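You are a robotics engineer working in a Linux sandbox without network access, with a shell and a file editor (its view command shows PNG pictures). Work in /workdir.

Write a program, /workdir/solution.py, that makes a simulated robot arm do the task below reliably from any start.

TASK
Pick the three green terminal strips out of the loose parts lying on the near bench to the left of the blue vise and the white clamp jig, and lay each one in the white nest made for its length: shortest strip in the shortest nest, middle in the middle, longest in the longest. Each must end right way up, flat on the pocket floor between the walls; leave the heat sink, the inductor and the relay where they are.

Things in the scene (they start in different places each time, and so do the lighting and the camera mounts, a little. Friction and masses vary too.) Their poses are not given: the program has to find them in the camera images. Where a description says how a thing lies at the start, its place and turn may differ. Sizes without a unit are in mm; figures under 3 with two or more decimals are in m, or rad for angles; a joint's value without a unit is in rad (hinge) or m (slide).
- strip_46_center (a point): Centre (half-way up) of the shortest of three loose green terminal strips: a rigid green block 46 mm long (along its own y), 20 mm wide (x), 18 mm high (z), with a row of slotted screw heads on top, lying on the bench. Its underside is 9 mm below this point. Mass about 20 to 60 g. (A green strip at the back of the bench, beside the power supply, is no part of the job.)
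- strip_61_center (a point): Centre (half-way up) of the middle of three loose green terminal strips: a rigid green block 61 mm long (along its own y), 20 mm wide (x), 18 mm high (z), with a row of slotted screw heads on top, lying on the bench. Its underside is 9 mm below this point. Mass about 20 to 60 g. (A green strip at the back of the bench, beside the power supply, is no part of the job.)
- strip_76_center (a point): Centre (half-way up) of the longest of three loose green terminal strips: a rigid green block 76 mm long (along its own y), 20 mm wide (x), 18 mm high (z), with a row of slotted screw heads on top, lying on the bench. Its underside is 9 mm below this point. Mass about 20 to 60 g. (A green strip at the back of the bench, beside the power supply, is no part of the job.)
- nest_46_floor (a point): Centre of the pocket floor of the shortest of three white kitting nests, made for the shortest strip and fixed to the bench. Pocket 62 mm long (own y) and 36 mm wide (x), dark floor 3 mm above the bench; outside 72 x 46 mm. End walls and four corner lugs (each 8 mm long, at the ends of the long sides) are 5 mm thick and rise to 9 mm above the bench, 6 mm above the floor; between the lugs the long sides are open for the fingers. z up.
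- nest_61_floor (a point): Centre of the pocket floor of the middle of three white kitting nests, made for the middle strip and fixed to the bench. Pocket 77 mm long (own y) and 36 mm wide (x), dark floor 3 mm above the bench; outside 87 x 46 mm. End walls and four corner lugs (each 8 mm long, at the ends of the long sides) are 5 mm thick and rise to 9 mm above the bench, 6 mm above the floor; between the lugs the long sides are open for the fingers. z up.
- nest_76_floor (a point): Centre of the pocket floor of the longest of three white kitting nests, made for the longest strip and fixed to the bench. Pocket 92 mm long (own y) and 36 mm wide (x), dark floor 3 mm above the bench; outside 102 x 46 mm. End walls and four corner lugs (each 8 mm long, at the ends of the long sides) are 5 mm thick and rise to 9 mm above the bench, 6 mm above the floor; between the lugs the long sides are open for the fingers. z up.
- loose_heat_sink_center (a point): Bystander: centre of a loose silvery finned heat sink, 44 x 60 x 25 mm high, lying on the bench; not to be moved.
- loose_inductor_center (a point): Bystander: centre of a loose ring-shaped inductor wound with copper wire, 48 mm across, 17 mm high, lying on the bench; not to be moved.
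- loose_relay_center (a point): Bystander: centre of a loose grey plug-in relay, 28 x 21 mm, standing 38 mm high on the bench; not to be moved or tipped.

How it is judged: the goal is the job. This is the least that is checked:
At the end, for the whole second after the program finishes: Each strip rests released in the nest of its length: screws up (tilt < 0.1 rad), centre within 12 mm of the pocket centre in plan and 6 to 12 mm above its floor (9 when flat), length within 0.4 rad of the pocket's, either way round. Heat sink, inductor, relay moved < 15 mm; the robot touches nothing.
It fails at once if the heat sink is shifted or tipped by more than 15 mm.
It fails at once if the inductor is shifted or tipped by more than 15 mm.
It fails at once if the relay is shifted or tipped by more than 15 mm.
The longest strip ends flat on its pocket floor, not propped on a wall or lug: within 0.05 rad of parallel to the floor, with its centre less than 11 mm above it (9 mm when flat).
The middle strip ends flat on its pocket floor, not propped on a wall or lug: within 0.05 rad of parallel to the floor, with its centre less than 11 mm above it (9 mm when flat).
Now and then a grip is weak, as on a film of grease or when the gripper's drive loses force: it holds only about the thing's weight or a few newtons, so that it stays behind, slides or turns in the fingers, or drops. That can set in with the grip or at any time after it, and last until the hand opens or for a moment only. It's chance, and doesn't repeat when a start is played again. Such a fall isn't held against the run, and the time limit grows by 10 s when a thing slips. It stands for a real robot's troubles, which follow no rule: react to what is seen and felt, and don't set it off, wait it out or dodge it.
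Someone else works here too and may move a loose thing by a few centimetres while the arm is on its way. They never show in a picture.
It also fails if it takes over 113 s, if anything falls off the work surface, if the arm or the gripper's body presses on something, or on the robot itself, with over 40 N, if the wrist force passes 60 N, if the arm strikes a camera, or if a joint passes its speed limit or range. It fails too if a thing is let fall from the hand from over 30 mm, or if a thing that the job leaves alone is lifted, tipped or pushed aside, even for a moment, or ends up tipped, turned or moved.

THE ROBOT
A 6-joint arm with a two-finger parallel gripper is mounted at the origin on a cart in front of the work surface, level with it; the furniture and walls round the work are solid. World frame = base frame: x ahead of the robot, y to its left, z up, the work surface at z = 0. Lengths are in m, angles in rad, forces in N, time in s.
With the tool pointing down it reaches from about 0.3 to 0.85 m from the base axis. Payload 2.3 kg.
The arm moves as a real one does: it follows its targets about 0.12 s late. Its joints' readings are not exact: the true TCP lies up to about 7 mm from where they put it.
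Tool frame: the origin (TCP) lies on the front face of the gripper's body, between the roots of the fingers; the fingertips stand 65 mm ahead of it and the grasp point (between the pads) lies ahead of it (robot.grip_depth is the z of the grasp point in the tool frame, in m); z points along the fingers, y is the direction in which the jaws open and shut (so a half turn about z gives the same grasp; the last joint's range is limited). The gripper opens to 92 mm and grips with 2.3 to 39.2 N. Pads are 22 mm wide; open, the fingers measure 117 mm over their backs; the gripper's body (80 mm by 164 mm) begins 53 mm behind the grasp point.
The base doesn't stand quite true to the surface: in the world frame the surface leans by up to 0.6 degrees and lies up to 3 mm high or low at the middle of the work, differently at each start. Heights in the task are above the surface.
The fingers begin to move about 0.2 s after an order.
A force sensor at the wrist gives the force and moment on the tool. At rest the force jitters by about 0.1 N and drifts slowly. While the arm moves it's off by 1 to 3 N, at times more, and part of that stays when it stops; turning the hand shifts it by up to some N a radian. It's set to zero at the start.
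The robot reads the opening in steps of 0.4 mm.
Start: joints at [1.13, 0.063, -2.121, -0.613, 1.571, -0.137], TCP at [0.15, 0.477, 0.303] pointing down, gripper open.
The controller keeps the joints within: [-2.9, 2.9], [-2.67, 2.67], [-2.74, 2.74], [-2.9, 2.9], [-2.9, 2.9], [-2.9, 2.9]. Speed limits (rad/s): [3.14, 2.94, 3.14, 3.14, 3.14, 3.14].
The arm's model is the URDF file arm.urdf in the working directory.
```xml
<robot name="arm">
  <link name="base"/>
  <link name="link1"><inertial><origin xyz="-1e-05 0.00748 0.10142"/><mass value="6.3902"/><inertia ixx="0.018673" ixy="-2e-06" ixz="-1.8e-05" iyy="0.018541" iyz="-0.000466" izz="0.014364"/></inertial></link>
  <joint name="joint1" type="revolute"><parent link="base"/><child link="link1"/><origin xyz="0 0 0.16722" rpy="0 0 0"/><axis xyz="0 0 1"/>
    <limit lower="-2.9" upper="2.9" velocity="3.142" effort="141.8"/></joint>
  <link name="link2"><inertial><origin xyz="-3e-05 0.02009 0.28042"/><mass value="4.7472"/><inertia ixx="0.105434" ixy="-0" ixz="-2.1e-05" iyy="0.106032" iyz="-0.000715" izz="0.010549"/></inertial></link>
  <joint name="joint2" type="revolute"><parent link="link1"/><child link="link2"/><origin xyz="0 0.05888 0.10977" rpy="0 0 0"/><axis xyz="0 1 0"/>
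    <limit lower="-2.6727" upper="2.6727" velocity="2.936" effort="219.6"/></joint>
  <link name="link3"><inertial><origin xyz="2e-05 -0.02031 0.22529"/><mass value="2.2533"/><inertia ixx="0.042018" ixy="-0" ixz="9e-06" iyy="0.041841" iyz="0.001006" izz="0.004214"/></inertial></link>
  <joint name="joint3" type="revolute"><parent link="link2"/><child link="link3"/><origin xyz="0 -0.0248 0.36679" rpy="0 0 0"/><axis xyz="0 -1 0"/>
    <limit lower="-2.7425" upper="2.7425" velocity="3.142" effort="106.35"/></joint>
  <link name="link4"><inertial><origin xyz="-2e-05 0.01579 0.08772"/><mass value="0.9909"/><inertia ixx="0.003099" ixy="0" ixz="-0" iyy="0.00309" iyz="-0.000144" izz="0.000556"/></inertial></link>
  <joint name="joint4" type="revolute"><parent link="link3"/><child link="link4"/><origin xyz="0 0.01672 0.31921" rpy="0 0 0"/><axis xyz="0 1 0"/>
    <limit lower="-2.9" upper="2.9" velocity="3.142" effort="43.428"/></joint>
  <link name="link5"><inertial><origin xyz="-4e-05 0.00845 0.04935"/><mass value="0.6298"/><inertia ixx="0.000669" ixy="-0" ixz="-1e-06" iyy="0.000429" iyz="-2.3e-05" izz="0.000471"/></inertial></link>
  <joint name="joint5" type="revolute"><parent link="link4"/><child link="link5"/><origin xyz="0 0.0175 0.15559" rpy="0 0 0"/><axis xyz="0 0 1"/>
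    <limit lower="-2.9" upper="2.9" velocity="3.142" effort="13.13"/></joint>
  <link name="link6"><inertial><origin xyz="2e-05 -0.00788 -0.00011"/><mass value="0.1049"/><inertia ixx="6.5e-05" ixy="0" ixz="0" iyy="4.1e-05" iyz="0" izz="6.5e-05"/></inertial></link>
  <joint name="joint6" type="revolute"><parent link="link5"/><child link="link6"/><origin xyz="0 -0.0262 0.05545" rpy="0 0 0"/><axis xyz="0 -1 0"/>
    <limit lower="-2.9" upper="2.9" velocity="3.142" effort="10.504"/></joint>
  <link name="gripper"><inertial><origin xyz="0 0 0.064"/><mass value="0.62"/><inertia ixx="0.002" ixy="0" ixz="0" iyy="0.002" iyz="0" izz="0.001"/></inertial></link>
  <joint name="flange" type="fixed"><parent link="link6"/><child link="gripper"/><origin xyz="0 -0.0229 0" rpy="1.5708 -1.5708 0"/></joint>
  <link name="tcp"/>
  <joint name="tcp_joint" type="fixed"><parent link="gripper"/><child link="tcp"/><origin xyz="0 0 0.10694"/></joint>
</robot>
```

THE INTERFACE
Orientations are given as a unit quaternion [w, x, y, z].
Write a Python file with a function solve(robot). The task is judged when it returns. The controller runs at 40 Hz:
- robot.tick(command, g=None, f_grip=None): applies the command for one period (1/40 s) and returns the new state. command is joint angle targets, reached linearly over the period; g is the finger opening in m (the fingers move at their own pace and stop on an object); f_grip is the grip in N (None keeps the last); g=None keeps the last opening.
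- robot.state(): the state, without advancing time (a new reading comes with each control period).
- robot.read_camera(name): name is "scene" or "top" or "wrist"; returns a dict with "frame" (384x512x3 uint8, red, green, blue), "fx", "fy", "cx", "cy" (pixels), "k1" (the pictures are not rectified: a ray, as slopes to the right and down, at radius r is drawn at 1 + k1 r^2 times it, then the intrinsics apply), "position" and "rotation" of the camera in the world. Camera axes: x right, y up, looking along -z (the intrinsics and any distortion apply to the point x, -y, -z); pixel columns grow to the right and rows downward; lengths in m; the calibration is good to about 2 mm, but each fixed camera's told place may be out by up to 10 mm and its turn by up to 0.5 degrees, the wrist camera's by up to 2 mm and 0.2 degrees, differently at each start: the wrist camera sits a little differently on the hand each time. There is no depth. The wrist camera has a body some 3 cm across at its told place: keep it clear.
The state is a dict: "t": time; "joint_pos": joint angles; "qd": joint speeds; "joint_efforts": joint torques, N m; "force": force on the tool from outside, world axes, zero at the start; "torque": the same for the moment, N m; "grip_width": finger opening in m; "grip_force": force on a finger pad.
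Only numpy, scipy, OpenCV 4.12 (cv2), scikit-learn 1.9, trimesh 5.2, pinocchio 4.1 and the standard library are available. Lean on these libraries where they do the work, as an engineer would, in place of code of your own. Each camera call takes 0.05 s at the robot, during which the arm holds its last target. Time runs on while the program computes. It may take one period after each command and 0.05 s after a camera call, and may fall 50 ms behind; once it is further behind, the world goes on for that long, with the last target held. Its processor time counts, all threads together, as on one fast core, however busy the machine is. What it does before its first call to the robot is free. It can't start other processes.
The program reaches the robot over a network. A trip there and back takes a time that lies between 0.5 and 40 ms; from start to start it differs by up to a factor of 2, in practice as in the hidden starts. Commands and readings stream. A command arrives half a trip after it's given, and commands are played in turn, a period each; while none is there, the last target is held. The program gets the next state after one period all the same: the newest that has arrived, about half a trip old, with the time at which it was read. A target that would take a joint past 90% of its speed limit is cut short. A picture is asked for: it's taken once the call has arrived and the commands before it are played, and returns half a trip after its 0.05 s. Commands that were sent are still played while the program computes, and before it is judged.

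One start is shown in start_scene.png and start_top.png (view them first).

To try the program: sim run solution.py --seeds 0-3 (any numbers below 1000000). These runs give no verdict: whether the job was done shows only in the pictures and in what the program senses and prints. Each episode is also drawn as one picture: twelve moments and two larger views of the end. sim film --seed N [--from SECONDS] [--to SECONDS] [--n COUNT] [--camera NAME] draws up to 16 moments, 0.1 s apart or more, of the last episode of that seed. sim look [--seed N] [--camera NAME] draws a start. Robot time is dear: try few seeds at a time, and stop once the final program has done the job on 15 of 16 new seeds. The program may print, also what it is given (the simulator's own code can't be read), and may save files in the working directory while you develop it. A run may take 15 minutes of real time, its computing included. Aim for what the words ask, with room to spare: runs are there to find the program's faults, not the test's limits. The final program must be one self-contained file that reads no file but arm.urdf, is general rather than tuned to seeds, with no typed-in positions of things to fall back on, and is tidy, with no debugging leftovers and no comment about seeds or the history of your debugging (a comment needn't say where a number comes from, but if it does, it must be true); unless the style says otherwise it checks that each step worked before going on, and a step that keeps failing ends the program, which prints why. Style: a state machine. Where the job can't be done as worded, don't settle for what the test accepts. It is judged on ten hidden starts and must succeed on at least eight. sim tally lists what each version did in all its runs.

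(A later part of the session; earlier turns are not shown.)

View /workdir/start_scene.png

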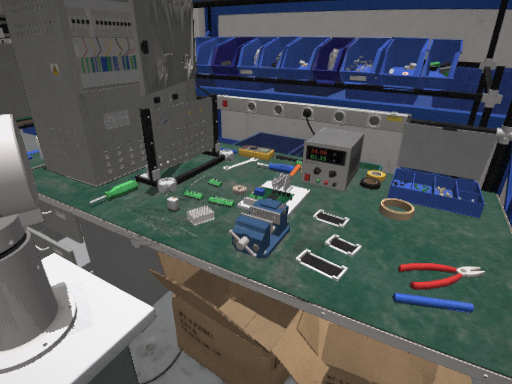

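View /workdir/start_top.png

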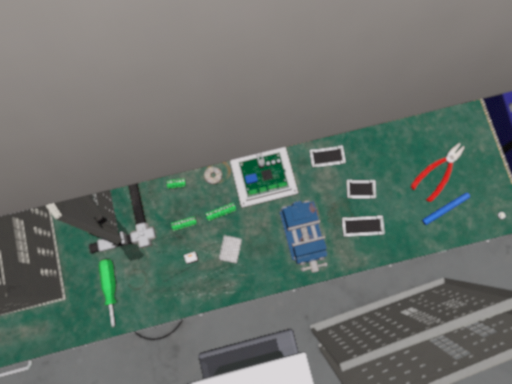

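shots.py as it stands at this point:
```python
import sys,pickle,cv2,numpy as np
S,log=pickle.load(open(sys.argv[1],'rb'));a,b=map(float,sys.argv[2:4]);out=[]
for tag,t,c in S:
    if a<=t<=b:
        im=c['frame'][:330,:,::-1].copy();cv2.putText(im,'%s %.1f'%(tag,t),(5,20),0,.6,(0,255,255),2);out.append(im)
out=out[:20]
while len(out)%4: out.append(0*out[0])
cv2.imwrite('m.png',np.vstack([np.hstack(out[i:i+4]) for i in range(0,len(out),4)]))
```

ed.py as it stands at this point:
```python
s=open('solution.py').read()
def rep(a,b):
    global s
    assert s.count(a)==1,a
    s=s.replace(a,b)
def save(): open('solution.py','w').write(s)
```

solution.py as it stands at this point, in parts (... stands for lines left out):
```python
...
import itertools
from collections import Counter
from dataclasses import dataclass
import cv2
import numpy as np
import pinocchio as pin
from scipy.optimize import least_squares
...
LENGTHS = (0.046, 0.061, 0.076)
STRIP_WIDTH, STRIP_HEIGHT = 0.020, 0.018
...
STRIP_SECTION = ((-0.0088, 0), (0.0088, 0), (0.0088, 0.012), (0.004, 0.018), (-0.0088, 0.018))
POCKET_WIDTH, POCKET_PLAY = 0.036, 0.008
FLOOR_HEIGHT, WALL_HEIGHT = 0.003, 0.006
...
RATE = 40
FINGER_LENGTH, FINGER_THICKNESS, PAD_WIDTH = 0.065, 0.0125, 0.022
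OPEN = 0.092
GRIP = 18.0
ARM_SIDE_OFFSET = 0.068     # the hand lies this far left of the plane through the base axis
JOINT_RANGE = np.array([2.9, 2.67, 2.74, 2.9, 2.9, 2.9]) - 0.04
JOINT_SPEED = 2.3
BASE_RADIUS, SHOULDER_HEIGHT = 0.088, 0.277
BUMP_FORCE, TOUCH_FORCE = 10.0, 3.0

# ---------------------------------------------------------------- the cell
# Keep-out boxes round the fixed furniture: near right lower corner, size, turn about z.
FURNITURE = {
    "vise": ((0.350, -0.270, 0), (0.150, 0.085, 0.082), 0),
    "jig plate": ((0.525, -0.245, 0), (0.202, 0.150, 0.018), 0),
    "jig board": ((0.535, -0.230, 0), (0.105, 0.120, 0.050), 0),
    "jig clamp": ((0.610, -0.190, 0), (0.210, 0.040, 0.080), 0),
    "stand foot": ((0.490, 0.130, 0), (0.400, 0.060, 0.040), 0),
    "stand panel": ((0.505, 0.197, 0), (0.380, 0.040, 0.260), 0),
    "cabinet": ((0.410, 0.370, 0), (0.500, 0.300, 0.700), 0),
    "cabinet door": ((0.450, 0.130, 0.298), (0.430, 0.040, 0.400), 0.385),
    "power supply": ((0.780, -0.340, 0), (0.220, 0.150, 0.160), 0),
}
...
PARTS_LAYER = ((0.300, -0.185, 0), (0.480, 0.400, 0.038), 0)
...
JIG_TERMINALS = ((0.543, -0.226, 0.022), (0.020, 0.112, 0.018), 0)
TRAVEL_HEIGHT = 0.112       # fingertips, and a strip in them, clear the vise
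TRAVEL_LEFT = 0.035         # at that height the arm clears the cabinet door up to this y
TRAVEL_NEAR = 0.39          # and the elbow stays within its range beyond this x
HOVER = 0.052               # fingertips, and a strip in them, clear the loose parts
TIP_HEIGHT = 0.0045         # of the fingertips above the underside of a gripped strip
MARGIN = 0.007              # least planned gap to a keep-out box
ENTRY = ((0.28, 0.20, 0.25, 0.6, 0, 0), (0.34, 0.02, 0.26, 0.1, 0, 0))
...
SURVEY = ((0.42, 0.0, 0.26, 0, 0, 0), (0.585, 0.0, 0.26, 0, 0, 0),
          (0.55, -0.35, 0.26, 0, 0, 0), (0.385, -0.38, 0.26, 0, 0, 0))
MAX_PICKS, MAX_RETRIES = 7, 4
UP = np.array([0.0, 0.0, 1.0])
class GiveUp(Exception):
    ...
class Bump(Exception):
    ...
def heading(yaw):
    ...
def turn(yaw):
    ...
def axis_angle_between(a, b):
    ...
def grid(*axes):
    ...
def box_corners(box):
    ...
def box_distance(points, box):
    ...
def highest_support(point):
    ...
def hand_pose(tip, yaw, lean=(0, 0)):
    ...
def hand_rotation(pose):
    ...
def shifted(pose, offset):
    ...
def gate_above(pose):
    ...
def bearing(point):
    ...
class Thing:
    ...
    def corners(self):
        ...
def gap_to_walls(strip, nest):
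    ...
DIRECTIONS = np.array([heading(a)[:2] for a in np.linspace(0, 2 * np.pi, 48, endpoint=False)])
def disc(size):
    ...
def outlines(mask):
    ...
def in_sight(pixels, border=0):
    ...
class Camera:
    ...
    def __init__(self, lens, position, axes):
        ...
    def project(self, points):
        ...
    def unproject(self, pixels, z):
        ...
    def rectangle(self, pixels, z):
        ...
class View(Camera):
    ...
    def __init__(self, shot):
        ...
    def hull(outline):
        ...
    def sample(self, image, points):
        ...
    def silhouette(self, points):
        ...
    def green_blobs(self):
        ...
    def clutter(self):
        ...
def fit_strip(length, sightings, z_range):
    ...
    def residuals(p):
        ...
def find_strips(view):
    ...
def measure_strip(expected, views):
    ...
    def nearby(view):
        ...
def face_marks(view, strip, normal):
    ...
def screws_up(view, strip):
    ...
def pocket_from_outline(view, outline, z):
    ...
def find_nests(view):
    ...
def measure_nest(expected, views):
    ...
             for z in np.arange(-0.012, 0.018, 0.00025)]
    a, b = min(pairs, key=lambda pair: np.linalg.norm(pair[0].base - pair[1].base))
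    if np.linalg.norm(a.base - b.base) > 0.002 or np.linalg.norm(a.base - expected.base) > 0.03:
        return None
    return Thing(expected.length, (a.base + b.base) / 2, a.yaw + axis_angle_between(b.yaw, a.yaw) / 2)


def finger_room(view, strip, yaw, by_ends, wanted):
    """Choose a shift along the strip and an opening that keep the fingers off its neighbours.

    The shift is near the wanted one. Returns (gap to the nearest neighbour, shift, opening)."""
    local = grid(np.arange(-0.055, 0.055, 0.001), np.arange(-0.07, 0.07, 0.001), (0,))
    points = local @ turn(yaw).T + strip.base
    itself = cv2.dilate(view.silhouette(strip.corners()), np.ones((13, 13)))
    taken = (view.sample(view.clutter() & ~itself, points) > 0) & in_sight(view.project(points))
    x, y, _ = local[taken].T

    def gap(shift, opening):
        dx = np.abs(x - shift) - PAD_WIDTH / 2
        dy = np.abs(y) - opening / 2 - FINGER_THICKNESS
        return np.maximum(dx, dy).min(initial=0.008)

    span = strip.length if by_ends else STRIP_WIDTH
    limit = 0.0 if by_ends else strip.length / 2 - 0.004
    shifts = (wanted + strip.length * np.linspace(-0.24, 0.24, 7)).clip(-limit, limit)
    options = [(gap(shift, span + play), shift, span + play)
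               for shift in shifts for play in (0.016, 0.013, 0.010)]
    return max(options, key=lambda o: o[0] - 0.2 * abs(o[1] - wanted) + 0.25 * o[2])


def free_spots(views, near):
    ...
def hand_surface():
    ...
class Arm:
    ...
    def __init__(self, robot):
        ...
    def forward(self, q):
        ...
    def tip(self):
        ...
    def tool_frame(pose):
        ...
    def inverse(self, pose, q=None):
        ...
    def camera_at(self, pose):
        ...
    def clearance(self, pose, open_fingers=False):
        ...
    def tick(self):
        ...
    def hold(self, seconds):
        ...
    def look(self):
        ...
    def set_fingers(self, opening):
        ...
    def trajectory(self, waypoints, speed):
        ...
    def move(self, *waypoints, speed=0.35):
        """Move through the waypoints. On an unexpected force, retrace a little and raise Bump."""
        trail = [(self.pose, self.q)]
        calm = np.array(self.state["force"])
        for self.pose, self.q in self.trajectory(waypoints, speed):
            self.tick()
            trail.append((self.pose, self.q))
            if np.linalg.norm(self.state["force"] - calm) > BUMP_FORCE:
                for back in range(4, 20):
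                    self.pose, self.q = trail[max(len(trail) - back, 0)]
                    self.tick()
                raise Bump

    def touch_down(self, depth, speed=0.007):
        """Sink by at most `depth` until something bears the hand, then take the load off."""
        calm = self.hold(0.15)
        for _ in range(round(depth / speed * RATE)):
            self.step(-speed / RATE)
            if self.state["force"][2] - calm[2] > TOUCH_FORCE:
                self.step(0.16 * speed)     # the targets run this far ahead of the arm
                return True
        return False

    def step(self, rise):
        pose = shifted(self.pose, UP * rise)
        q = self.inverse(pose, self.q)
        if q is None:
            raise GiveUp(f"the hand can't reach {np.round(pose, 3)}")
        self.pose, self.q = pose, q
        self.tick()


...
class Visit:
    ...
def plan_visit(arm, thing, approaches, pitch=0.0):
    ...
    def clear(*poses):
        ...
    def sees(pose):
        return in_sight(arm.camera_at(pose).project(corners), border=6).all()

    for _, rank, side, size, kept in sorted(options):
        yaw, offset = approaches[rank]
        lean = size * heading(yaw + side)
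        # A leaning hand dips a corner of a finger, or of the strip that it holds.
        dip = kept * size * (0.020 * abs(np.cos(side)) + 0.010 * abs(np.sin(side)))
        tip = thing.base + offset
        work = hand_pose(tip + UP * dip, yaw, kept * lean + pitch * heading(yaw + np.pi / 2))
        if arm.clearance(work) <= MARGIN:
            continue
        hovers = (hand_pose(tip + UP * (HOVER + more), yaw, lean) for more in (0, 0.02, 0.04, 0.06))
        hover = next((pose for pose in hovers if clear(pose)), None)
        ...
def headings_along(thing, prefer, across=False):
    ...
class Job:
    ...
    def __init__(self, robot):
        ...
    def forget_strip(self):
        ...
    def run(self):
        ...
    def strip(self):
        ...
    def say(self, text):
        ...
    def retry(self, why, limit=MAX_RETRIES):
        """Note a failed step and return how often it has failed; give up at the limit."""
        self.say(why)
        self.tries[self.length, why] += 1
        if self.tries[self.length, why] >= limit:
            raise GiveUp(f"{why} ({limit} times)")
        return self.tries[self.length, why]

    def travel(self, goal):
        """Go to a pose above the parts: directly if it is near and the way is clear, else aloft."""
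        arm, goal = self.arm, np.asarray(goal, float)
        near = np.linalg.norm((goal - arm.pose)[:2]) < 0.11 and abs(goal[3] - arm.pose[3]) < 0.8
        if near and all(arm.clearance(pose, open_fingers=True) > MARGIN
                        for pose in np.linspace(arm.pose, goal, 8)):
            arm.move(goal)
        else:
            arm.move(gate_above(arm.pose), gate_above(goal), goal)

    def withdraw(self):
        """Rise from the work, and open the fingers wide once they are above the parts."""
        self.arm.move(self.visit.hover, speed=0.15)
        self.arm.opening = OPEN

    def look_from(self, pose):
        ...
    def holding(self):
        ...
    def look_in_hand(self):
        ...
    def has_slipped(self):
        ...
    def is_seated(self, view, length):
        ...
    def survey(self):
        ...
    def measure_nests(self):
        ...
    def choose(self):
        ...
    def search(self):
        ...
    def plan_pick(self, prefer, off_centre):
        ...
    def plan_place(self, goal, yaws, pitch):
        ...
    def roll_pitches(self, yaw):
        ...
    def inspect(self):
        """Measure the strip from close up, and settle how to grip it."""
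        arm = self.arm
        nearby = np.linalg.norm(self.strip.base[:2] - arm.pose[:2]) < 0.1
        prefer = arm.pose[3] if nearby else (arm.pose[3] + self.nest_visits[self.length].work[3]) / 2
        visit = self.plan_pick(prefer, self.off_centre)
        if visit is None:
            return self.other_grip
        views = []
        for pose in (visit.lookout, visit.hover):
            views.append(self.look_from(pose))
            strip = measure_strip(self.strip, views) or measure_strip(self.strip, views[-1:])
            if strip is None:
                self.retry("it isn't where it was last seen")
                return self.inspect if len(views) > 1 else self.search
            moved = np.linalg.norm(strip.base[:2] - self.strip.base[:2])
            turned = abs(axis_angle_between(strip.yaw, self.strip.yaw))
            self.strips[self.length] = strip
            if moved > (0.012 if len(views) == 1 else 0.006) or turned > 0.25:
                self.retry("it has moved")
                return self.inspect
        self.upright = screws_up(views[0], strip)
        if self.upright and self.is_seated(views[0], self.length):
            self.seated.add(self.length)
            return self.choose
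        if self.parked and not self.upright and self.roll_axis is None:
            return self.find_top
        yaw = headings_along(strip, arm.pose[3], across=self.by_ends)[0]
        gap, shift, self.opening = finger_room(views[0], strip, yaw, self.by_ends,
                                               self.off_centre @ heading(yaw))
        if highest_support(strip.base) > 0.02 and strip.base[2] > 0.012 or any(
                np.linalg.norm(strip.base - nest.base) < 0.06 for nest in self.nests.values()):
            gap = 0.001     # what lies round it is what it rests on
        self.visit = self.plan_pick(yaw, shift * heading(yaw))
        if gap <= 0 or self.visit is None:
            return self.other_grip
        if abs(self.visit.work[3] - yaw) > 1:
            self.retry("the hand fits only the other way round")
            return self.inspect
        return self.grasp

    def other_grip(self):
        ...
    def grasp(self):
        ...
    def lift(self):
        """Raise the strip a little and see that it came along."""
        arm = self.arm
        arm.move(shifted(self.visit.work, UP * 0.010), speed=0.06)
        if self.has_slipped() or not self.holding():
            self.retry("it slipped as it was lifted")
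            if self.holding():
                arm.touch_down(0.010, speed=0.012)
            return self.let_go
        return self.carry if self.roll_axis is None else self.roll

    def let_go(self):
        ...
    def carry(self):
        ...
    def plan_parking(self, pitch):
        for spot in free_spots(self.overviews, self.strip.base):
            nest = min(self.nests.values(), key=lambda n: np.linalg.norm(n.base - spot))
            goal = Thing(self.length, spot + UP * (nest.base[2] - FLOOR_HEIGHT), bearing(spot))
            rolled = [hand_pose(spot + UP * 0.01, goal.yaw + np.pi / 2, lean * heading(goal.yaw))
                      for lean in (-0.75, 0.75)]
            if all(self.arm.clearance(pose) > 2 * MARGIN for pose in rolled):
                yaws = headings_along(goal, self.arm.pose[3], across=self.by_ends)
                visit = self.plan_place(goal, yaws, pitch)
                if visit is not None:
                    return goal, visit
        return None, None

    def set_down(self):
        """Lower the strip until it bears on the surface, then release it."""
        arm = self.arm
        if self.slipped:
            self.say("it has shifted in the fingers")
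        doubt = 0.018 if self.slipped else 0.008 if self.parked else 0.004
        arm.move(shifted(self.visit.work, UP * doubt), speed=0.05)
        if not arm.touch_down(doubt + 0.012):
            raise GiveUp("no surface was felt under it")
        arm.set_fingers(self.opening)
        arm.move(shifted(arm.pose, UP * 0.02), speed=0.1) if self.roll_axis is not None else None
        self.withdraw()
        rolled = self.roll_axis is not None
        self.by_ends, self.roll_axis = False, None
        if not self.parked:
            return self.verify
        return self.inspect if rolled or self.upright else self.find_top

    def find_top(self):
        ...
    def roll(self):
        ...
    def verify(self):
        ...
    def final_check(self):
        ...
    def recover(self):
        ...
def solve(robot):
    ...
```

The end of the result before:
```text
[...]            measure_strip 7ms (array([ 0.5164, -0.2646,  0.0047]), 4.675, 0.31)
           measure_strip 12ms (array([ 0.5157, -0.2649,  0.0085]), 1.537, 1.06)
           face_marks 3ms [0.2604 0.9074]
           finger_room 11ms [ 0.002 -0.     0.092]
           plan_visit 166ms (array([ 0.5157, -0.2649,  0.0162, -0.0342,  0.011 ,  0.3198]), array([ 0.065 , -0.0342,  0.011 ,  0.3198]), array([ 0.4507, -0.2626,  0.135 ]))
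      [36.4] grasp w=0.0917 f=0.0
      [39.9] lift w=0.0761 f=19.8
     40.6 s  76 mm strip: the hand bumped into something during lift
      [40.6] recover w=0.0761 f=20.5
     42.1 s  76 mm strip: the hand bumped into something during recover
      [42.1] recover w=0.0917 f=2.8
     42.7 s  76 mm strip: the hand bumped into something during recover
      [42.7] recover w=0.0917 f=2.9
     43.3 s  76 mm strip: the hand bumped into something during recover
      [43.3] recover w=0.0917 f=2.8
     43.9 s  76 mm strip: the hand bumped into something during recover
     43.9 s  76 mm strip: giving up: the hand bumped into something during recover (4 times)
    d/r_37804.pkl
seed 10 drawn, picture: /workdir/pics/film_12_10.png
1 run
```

```bash
cd /workdir; python shots.py d/r_37804.pkl 24 45; cp d/r_37804.pkl d/drop2.pkl; python -c "
from solution import *
import pickle
out=[]
for f,tags in(('d/drop2.pkl',('inspect',)),('d/r_51925.pkl',('verify','inspect'))):
  S,_=pickle.load(open(f,'rb'))
  for tag,t,c in S:
    if tag in tags:
      V=View(c);s=min(find_strips(V),key=lambda s:s.misfit+20*np.linalg.norm(s.base[:2]-V.position[:2]))
      L,W=np.meshgrid(np.arange(-45,45,1/6),np.arange(18,-18,-1/6));P=np.stack([L,W,0*L+18],-1)/1e3@turn(s.yaw).T+s.base
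      out.append(cv2.remap(c['frame'][...,::-1].copy(),V.project(P).astype('f4'),None,2))
cv2.imwrite('m2.png',np.vstack([np.hstack(out[i:i+3]) for i in range(0,len(out)-2,3)]))
"
```

View /workdir/m.png

View /workdir/m2.png

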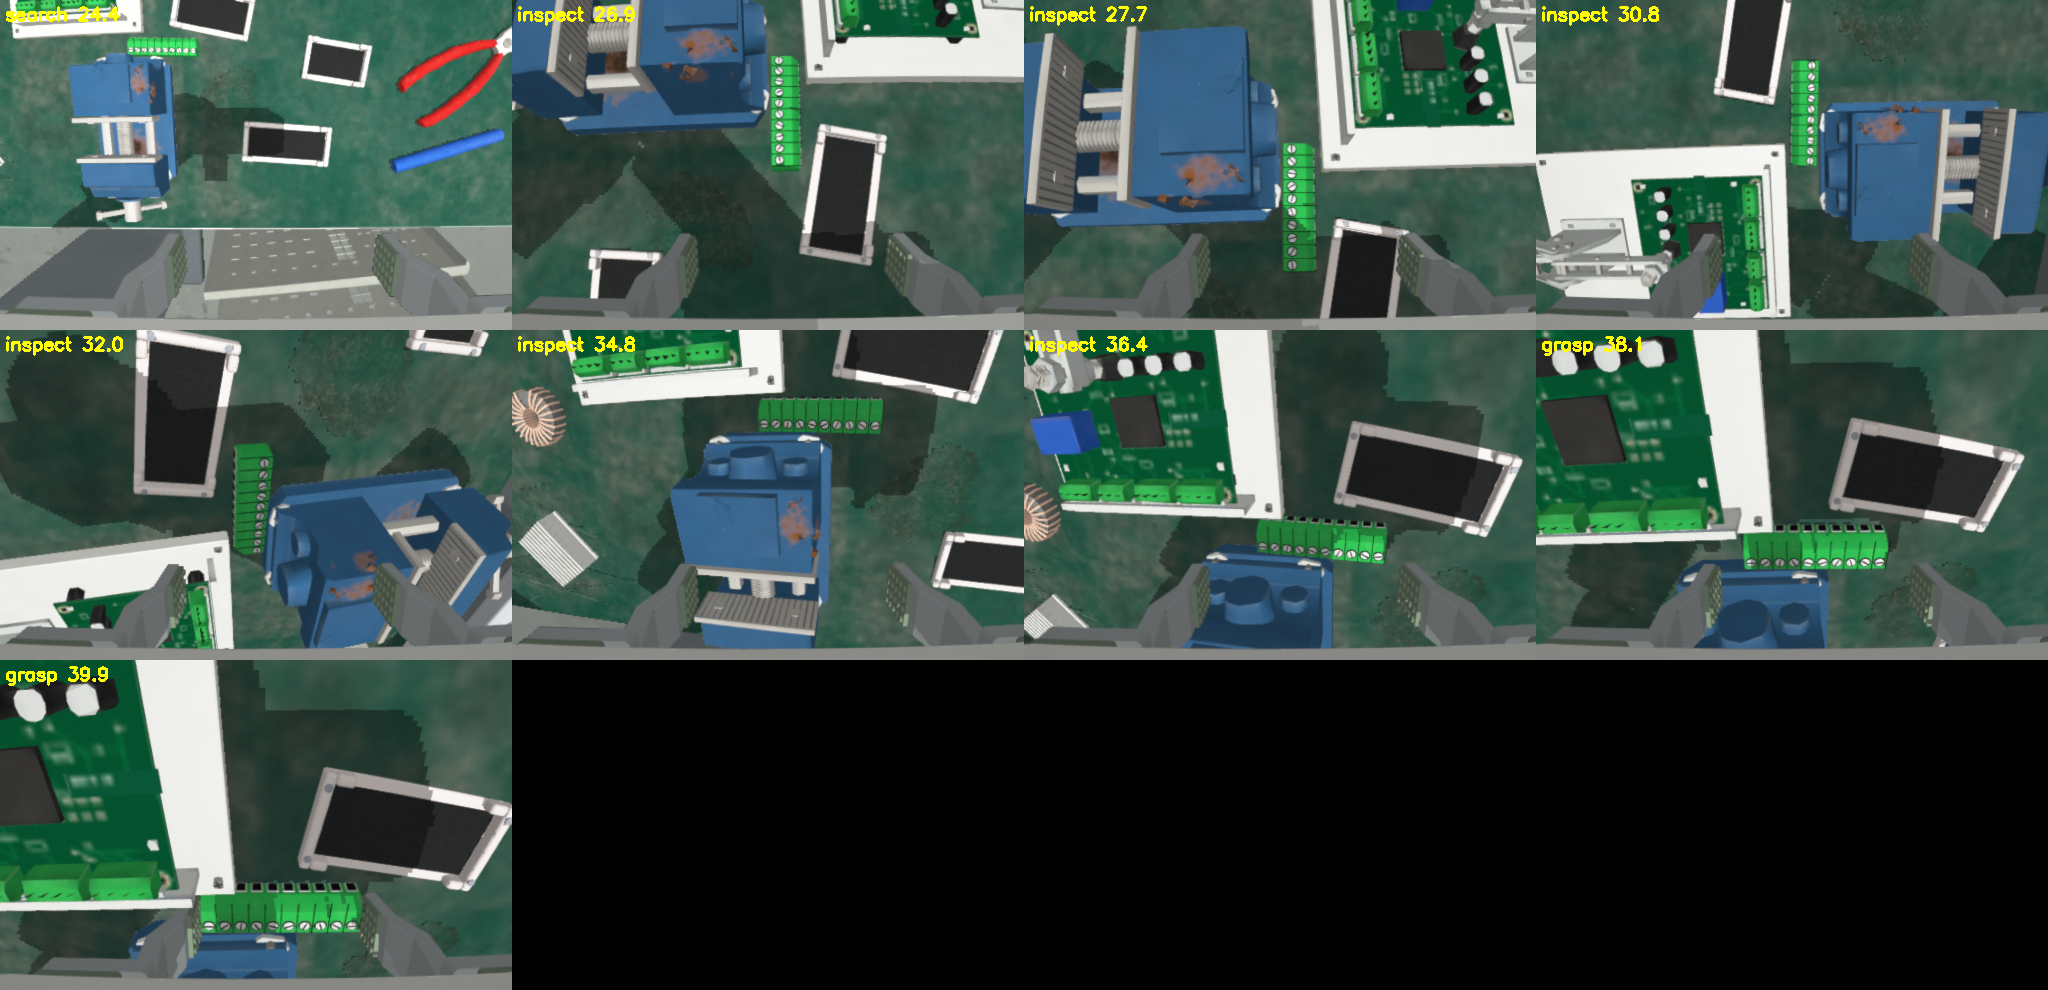

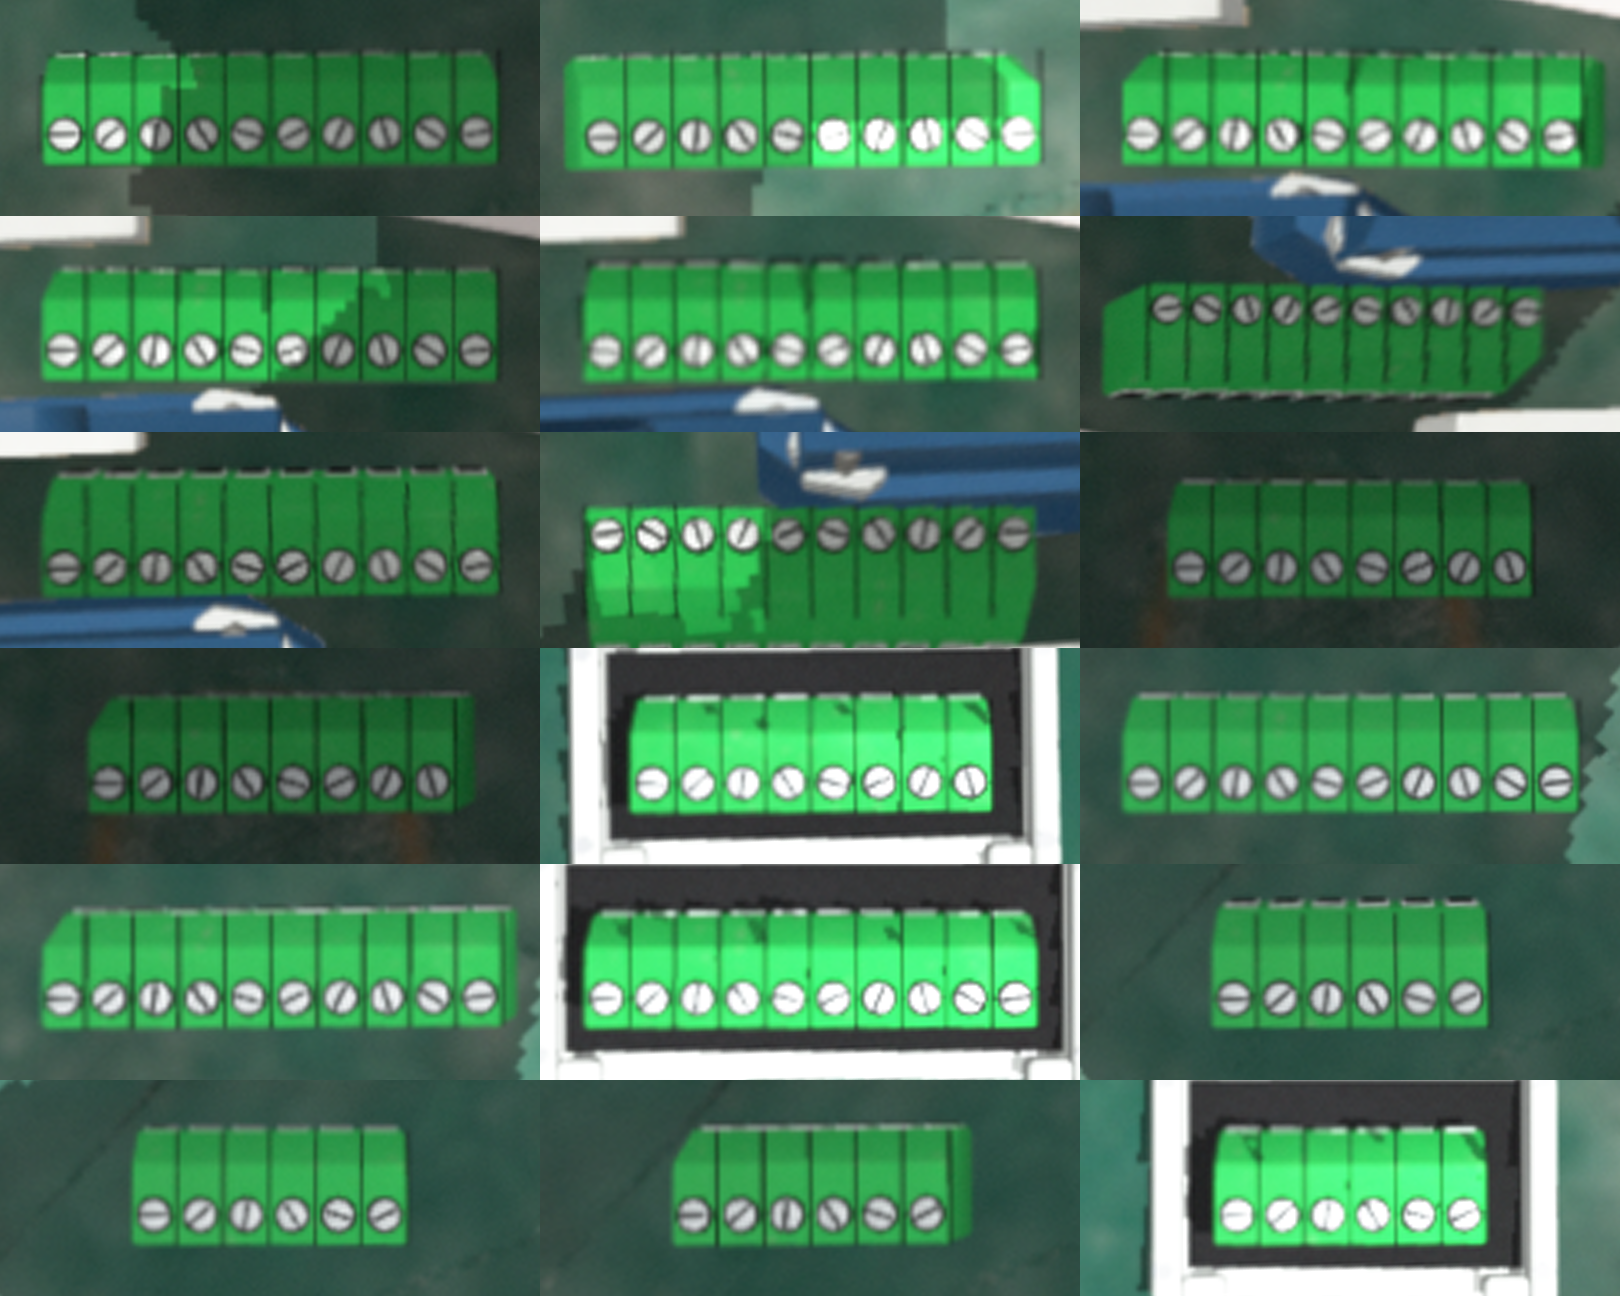

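```bash
cd /workdir; python -c "
import pickle,numpy as np
np.set_printoptions(precision=1,suppress=True)
S,L=pickle.load(open('d/drop2.pkl','rb'))
for tag,a,s in L[::3]:
  if 38.3<s['t']<43: print(tag,round(s['t'],2),s['force'],round(s['grip_width'],4))
"
```

```bash
cd /workdir; sim film --seed 10 --from 39 --to 42 --n 4 --camera scene
```

```text
grasp 38.36 [0.  0.3 0.1] 0.0917
grasp 38.43 [-0.1 -0.5  0.3] 0.0917
grasp 38.51 [-0.6  0.7  0. ] 0.0917
grasp 38.58 [0.1 0.3 0.4] 0.0917
grasp 38.66 [-0.2  0.2 -0.2] 0.0917
grasp 38.73 [ 0.  -0.  -0.8] 0.0917
grasp 38.81 [-0.  -0.3  0.3] 0.0917
grasp 38.88 [-0.   0.2  0.7] 0.0917
grasp 38.96 [-0.3  0.7 -0. ] 0.0917
grasp 39.03 [ 0.1  0.4 -0.4] 0.0917
grasp 39.11 [1.7 0.1 1.8] 0.0917
grasp 39.18 [ 1.3 -0.1  2. ] 0.0917
grasp 39.26 [1.3 0.1 1.5] 0.0917
grasp 39.33 [1.3 0.1 1.7] 0.0917
grasp 39.41 [1.4 1.4 0.9] 0.0914
grasp 39.48 [2.7 3.  0.3] 0.0848
grasp 39.56 [ 4.8  1.3 -0.5] 0.0761
grasp 39.63 [ 3.4  0.3 -1.1] 0.0761
grasp 39.71 [ 3.7  0.3 -1.4] 0.0761
grasp 39.78 [ 4.   0.6 -1.3] 0.0761
grasp 39.86 [ 3.9  0.7 -1.3] 0.0761
lift 39.99 [ 4.   1.  -1.4] 0.0761
lift 40.07 [ 4.1  0.9 -1.3] 0.0761
lift 40.14 [ 4.3  0.8 -1.5] 0.0761
lift 40.22 [  9.6  -1.7 -10.2] 0.0761
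lift 40.29 [ 8.   0.4 -7.6] 0.0761
lift 40.37 [2.  1.  3.4] 0.0761
lift 40.44 [3.7 0.8 3.2] 0.0761
lift 40.52 [ 5.4 -0.3  4.5] 0.0761
lift 40.59 [5.8 0.5 5.1] 0.0761
recover 40.67 [5.8 0.4 4.9] 0.0761
recover 40.74 [5.6 0.6 4.8] 0.0761
recover 40.82 [5.4 0.6 4.9] 0.0761
recover 40.89 [5.1 0.5 4.2] 0.0761
recover 40.97 [ 0.9  2.3 14.7] 0.0761
recover 41.04 [-1.4  3.1 19.7] 0.0761
recover 41.12 [ 0.4  2.5 11.9] 0.0761
recover 41.19 [ 1.3  0.9 10.4] 0.0761
recover 41.27 [ 4.9 -4.9  0.6] 0.0804
recover 41.34 [ 4.4 -4.2 -0.1] 0.0885
recover 41.42 [ 3.8 -4.   0. ] 0.091
recover 41.49 [ 3.9 -4.1 -0. ] 0.0917
recover 41.57 [ 4.5 -4.4 -0.1] 0.0917
recover 41.64 [ 7.3 -7.  -3.5] 0.0917
recover 41.72 [ 14.6  -4.9 -12.9] 0.0917
recover 41.79 [ 0.8 -0.2  2.4] 0.0917
recover 41.87 [ 4.1 -0.3  2. ] 0.0917
recover 41.94 [ 5.4 -0.9  4.8] 0.0917
recover 42.02 [ 5.9 -0.5  5.5] 0.0917
recover 42.09 [ 5.6 -0.5  5.1] 0.0917
recover 42.17 [ 5.4 -0.5  5.2] 0.0917
recover 42.24 [ 5.3 -0.2  3.3] 0.0917
recover 42.32 [ 13.2  -4.3 -12.3] 0.0917
recover 42.39 [2.3 1.9 0.6] 0.0917
recover 42.47 [3.4 0.5 2.5] 0.0917
recover 42.54 [ 5.  -0.4  5. ] 0.0917
recover 42.62 [ 6.3 -0.1  5.4] 0.0917
recover 42.69 [5.8 0.3 5.2] 0.0917
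recover 42.77 [5.7 0.1 5.5] 0.0917
recover 42.84 [5.9 0.1 5.3] 0.0917
recover 42.92 [ 8.7 -1.7 -5.1] 0.0917
recover 42.99 [ 8.8  0.7 -8. ] 0.0917
```

```text
picture: /workdir/pics/part_0_10.png
```

```bash
cd /workdir; python - <<'E'
from ed import *
rep('''        hovers = (hand_pose(tip + UP * (HOVER + more), yaw, lean) for more in (0, 0.02, 0.04, 0.06))
''','''        way_out = pin.exp3(kept * lean) @ UP / np.cos(kept * size)      # along the fingers
        hovers = (hand_pose(tip + way_out * (HOVER + more), yaw, lean) for more in (0, 0.02, 0.04, 0.06))
''')
rep('''        arm.move(shifted(self.visit.work, UP * 0.010), speed=0.06)
''','''        way_out = (self.visit.hover - self.visit.work)[:3]
        arm.move(shifted(self.visit.work, way_out * 0.010 / way_out[2]), speed=0.06)
''')
rep('''On an unexpected force, retrace a little and raise Bump."""''','''On an unexpected force, give way and raise Bump."""''')
rep('''            if np.linalg.norm(self.state["force"] - calm) > BUMP_FORCE:
                for back in range(4, 20):
                    self.pose, self.q = trail[max(len(trail) - back, 0)]
                    self.tick()
''','''            force = self.state["force"]
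            if np.linalg.norm(force) > calm + BUMP_FORCE:
                for self.pose, self.q in trail[:-16:-1]:
                    self.tick()
                for _ in range(8):
                    self.step(0.0004 * force / np.linalg.norm(force))
''')
rep('''calm = np.array(self.state["force"])''','''calm = np.linalg.norm(self.state["force"])''')
rep("BUMP_FORCE, TOUCH_FORCE = 10.0, 3.0","BUMP_FORCE, TOUCH_FORCE = 9.0, 3.0")
rep("self.step(-speed / RATE)","self.step(-UP * speed / RATE)")
rep("self.step(0.16 * speed)     #","self.step(UP * 0.16 * speed)    #")
rep('''    def step(self, rise):
        pose = shifted(self.pose, UP * rise)''','''    def step(self, offset):
        pose = shifted(self.pose, offset)''')
rep("trail[:-16:-1]","trail[-2:-16:-1]")
rep("def finger_room(view, strip, yaw, by_ends, wanted):","def finger_room(view, strip, pose, by_ends):")
rep("The shift is near the wanted one. Returns (gap to the nearest neighbour, shift, opening).","`pose` is the intended grip. Returns (gap to the nearest neighbour, shift, opening).")
rep('''    local = grid(np.arange(-0.055''','''    frame = turn(pose[3])
    wanted = (pose[:3] - strip.base) @ frame[:, 0]
    local = grid(np.arange(-0.055''')
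rep("    points = local @ turn(yaw).T + strip.base\n    itself","    points = local @ frame.T + strip.base\n    itself")
rep('''    x, y, _ = local[taken].T
''','''    overhang = -0.03 * hand_rotation(pose)[:, 2] @ frame    # of leaning fingers, further up
    x, y, _ = np.vstack([local[taken], local[taken] - overhang]).T
''')
a=s.index("        yaw = headings_along(strip, arm.pose[3], across=self.by_ends)[0]")
import ed
old=ed.s[ed.s.index("        yaw = headings_along(strip, arm.pose[3], across=self.by_ends)[0]"):ed.s.index("        if abs(self.visit.work[3] - yaw) > 1:")]
rep(old,'''        return self.settle_grip(views[0], visit.work)

    def settle_grip(self, view, intended):
        """Fit the intended grip to the measured strip and its neighbours; return the next state."""
        strip = self.strip
        yaw = headings_along(strip, intended[3], across=self.by_ends)[0]
        grip = hand_pose(strip.base + self.off_centre, yaw, intended[4:])
        gap, shift, self.opening = finger_room(view, strip, grip, self.by_ends)
        offset = shift * heading(yaw)
        nest = self.nearest_nest(strip.base)
        perched = strip.base[2] > nest.base[2] + 2 * WALL_HEIGHT     # on what is seen round it
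        if gap <= 0 and not perched and gap_to_walls(strip, nest) < 0:
            if highest_support(strip.base + offset) > 0.02 or box_distance(strip.base, PARTS_LAYER) < 0.02:
                return self.other_grip
            # Only the low walls of a nest are in the way: grip above them.
            offset[2] = max(0, nest.base[2] + WALL_HEIGHT + 0.002 - TIP_HEIGHT - strip.base[2])
        self.visit = self.plan_pick(yaw, offset)
        if self.visit is None:
            return self.other_grip
''')
rep('''            nest = min(self.nests.values(), key=lambda n: np.linalg.norm(n.base - spot))
            goal = Thing(self.length, spot + UP * (nest.base[2] - FLOOR_HEIGHT), bearing(spot))''','''            bench = self.nearest_nest(spot).base[2] - FLOOR_HEIGHT
            goal = Thing(self.length, spot + UP * bench, bearing(spot))''')
rep('''    def travel(self, goal):''','''    def nearest_nest(self, point):
        return min(self.nests.values(), key=lambda nest: np.linalg.norm(nest.base - point))

    def travel(self, goal):''')
rep('''        arm.move(shifted(arm.pose, UP * 0.02), speed=0.1) if self.roll_axis is not None else None
''','')
rep('''        self.arm.move(self.visit.hover, speed=0.15)
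''','''        halfway = shifted(self.arm.pose, (self.visit.hover - self.arm.pose)[:3] / 2)
        self.arm.move(*([] if self.roll_axis is None else [halfway]), self.visit.hover, speed=0.15)
''')
rep("self.by_ends, self.roll_axis = False, None\n        if not","self.by_ends, self.off_centre, self.roll_axis = False, np.zeros(3), None\n        if not")
save()
E
cat > roll_tail.py <<'E'

N={'rolls':0}
_su=screws_up
def screws_up(v,s): r=_su(v,s); return r and N['rolls']>0
_ft=Job.find_top
def _f(self):
    r=_ft(self)
    if N['rolls']<WRONG: self.roll_axis=-self.roll_axis
    N['rolls']+=1; return r
Job.find_top=_f
_choose=Job.choose
Job.choose=lambda self: None if self.seated else _choose(self)
E
cat > roll.sh <<'E'
(cat solution.py dbg_tail.py roll_tail.py; echo "WRONG=$2") > inj.py; sim run inj.py --seeds $1 | sed -n '1,2p;/carry/,$p' | cut -c1-170
E
sh roll.sh 10 2
```

```text
seed 10: ran (100.97 s, 0.17 s of it while the program computed)
  peaks (forces smoothed over 0.04 s; joint_speed as a share of its limit): {'wrist_N': 4.32, 'joint_speed': 0.71}
      [19.6] carry w=0.0189 f=17.9
           plan_visit 8ms (array([ 0.63  , -0.42  ,  0.0071, -0.6779,  0.    ,  0.    ]), array([ 0.0591, -0.6779,  0.    , -0.    ]), array([ 0.5794, -0.3793,  0.0691]))
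      [22.2] set_down w=0.0189 f=17.9
      [25.5] find_top w=0.0360 f=0.0
           measure_strip 4ms (array([ 0.6311, -0.4208,  0.0027]), 2.454, 0.53)
           face_marks 3ms [0. 0.]
           measure_strip 4ms (array([ 0.6324, -0.4193,  0.008 ]), 5.596, 0.67)
           face_marks 4ms [0.0583 0.9444]
     28.8 s  76 mm strip: it isn't screws up; rolling it over
      [28.8] inspect w=0.0917 f=0.0
           plan_visit 7ms (array([ 0.63  , -0.42  ,  0.0133, -2.2487, -0.3894,  0.3136]), array([ 0.0653, -2.2487, -0.    , -0.    ]), array([ 0.6708, -0.3694,  0.0753]))
           measure_strip 7ms (array([ 0.6348, -0.4212,  0.0045]), 2.455, 0.37)
           measure_strip 8ms (array([ 0.6349, -0.421 ,  0.0044]), 2.458, 0.74)
           face_marks 4ms [0.2668 0.9731]
           finger_room 7ms [ 0.008 -0.     0.092]
           plan_visit 7ms (array([ 0.6349, -0.421 ,  0.0149, -2.2549, -0.3875,  0.316 ]), array([ 0.0669, -2.2549, -0.    , -0.    ]), array([ 0.676 , -0.3706,  0.0769]))
      [31.8] grasp w=0.0917 f=0.0
      [35.3] lift w=0.0761 f=18.0
      [36.1] roll w=0.0761 f=18.0
      [38.0] set_down w=0.0761 f=18.0
      [41.3] inspect w=0.0917 f=0.0
           plan_visit 11ms (array([ 0.6349, -0.421 ,  0.0089, -0.6841,  0.    ,  0.    ]), array([ 0.0609, -0.6841,  0.    , -0.    ]), array([ 0.5845, -0.3799,  0.0709])
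           measure_strip 3ms (array([ 0.6331, -0.4217,  0.0073]), 2.459, 0.46)
           measure_strip 10ms (array([ 0.6329, -0.4216,  0.0072]), 2.466, 0.77)
           face_marks 3ms [0. 0.]
      [43.8] find_top w=0.0917 f=0.0
           measure_strip 8ms (array([ 0.6346, -0.4197,  0.0077]), 5.595, 0.42)
           face_marks 3ms [0.3624 0.9324]
           measure_strip 7ms (array([ 0.6334, -0.4215,  0.0092]), 2.457, 0.71)
           face_marks 0ms [0. 0.]
     47.1 s  76 mm strip: it isn't screws up; rolling it over
      [47.1] inspect w=0.0917 f=0.0
           plan_visit 11ms (array([ 0.6329, -0.4216,  0.0177, -2.2466, -0.3901,  0.3128]), array([ 0.0697, -2.2466, -0.    , -0.    ]), array([ 0.6735, -0.3709,  0.0797])
           measure_strip 4ms (array([ 0.6367, -0.422 ,  0.0066]), 5.598, 0.45)
           measure_strip 11ms (array([ 0.6369, -0.4217,  0.0083]), 5.602, 0.94)
           face_marks 0ms [0. 0.]
           finger_room 10ms [ 0.008 -0.     0.092]
           plan_visit 7ms (array([ 0.6369, -0.4217,  0.0188, -2.2524, -0.3883,  0.315 ]), array([ 0.0708, -2.2524, -0.    , -0.    ]), array([ 0.6779, -0.3712,  0.0808]))
      [50.1] grasp w=0.0917 f=0.0
      [53.6] lift w=0.0761 f=4.9
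      [54.4] roll w=0.0757 f=18.0
      [56.3] set_down w=0.0757 f=18.0
      [60.2] inspect w=0.0917 f=0.0
           plan_visit 10ms (array([ 0.6369, -0.4217,  0.0128, -0.6816,  0.    ,  0.    ]), array([ 0.0648, -0.6816,  0.    , -0.    ]), array([ 0.5865, -0.3807,  0.0748])
           measure_strip 4ms (array([ 0.6394, -0.4169,  0.0071]), 5.597, 0.55)
           measure_strip 7ms (array([ 0.6393, -0.417 ,  0.0064]), 5.591, 0.83)
           face_marks 4ms [0. 0.]
      [62.6] find_top w=0.0917 f=0.0
           measure_strip 3ms (array([ 0.6357, -0.4211,  0.0039]), 2.453, 1.17)
           face_marks 0ms [0.2403 0.6631]
           measure_strip 8ms (array([ 0.6391, -0.417 ,  0.0044]), 2.462, 0.47)
           face_marks 3ms [0. 0.]
     65.9 s  76 mm strip: it isn't screws up; rolling it over
      [65.9] inspect w=0.0917 f=0.0
           plan_visit 7ms (array([ 0.6393, -0.417 ,  0.0169, -2.2632, -0.3849,  0.3192]), array([ 0.0689, -2.2632, -0.    , -0.    ]), array([ 0.6807, -0.3669,  0.0789]))
           measure_strip 7ms (array([ 0.6417, -0.4188,  0.0077]), 2.463, 0.64)
           measure_strip 7ms (array([ 0.6416, -0.4188,  0.0057]), 2.463, 0.72)
           face_marks 3ms [0. 0.]
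           finger_room 7ms [ 0.008 -0.     0.092]
           plan_visit 7ms (array([ 0.6416, -0.4188,  0.0162, -2.2497, -0.3891,  0.314 ]), array([ 0.0682, -2.2497, -0.    , -0.    ]), array([ 0.6824, -0.3682,  0.0782]))
      [68.9] grasp w=0.0917 f=0.0
      [72.4] lift w=0.0757 f=18.0
      [73.2] roll w=0.0757 f=18.0
      [75.2] set_down w=0.0757 f=18.0
      [78.7] inspect w=0.0917 f=0.0
           plan_visit 9ms (array([ 0.6416, -0.4188,  0.0102, -0.6789,  0.    ,  0.    ]), array([ 0.0622, -0.6789,  0.    , -0.    ]), array([ 0.591 , -0.3779,  0.0722]))
           measure_strip 8ms (array([ 0.6411, -0.4177,  0.0037]), 5.599, 0.45)
           measure_strip 4ms (array([ 0.6408, -0.4175,  0.0044]), 5.598, 0.69)
           face_marks 3ms [0.4044 0.9252]
           finger_room 7ms [0.008 0.    0.036]
           plan_visit 12ms (array([ 0.6408, -0.4175,  0.0089, -0.6849,  0.    ,  0.    ]), array([ 0.0609, -0.6849,  0.    , -0.    ]), array([ 0.5905, -0.3764,  0.0709])
      [81.1] grasp w=0.0917 f=0.0
      [84.5] lift w=0.0171 f=1.4
     85.3 s  76 mm strip: it slipped as it was lifted
      [86.3] let_go w=0.0171 f=1.3
      [87.5] inspect w=0.0360 f=0.0
           plan_visit 7ms (array([ 0.6408, -0.4175,  0.0089, -0.6849,  0.    ,  0.    ]), array([ 0.0609, -0.6849,  0.    , -0.    ]), array([ 0.5905, -0.3764,  0.0709]))
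           measure_strip 3ms (array([ 0.6418, -0.417 ,  0.0035]), 5.599, 0.42)
           measure_strip 7ms (array([ 0.6415, -0.4168,  0.0043]), 5.596, 0.74)
           face_marks 3ms [0.4018 0.9051]
           finger_room 11ms [0.008 0.    0.036]
           plan_visit 7ms (array([ 0.6415, -0.4168,  0.0088, -0.6872,  0.    ,  0.    ]), array([ 0.0608, -0.6872,  0.    , -0.    ]), array([ 0.5913, -0.3755,  0.0708]))
      [89.3] grasp w=0.0917 f=0.0
      [92.7] lift w=0.0167 f=18.0
      [93.5] carry w=0.0167 f=18.0
           plan_visit 7ms (array([ 0.4079, -0.4071,  0.0111,  1.5062,  0.    ,  0.    ]), array([0.0631, 1.5062, 0.    , 0.    ]), array([ 0.4037, -0.472 ,  0.0731]))
      [95.8] set_down w=0.0167 f=18.0
      [98.6] verify w=0.0360 f=0.0
           gap_to_walls 0ms 0.007236007475212617
           face_marks 3ms [0.4346 0.8484]
     99.5 s  76 mm strip: seated
    d/r_37804.pkl
seed 10 drawn, picture: /workdir/pics/film_13_10.png
1 run
```

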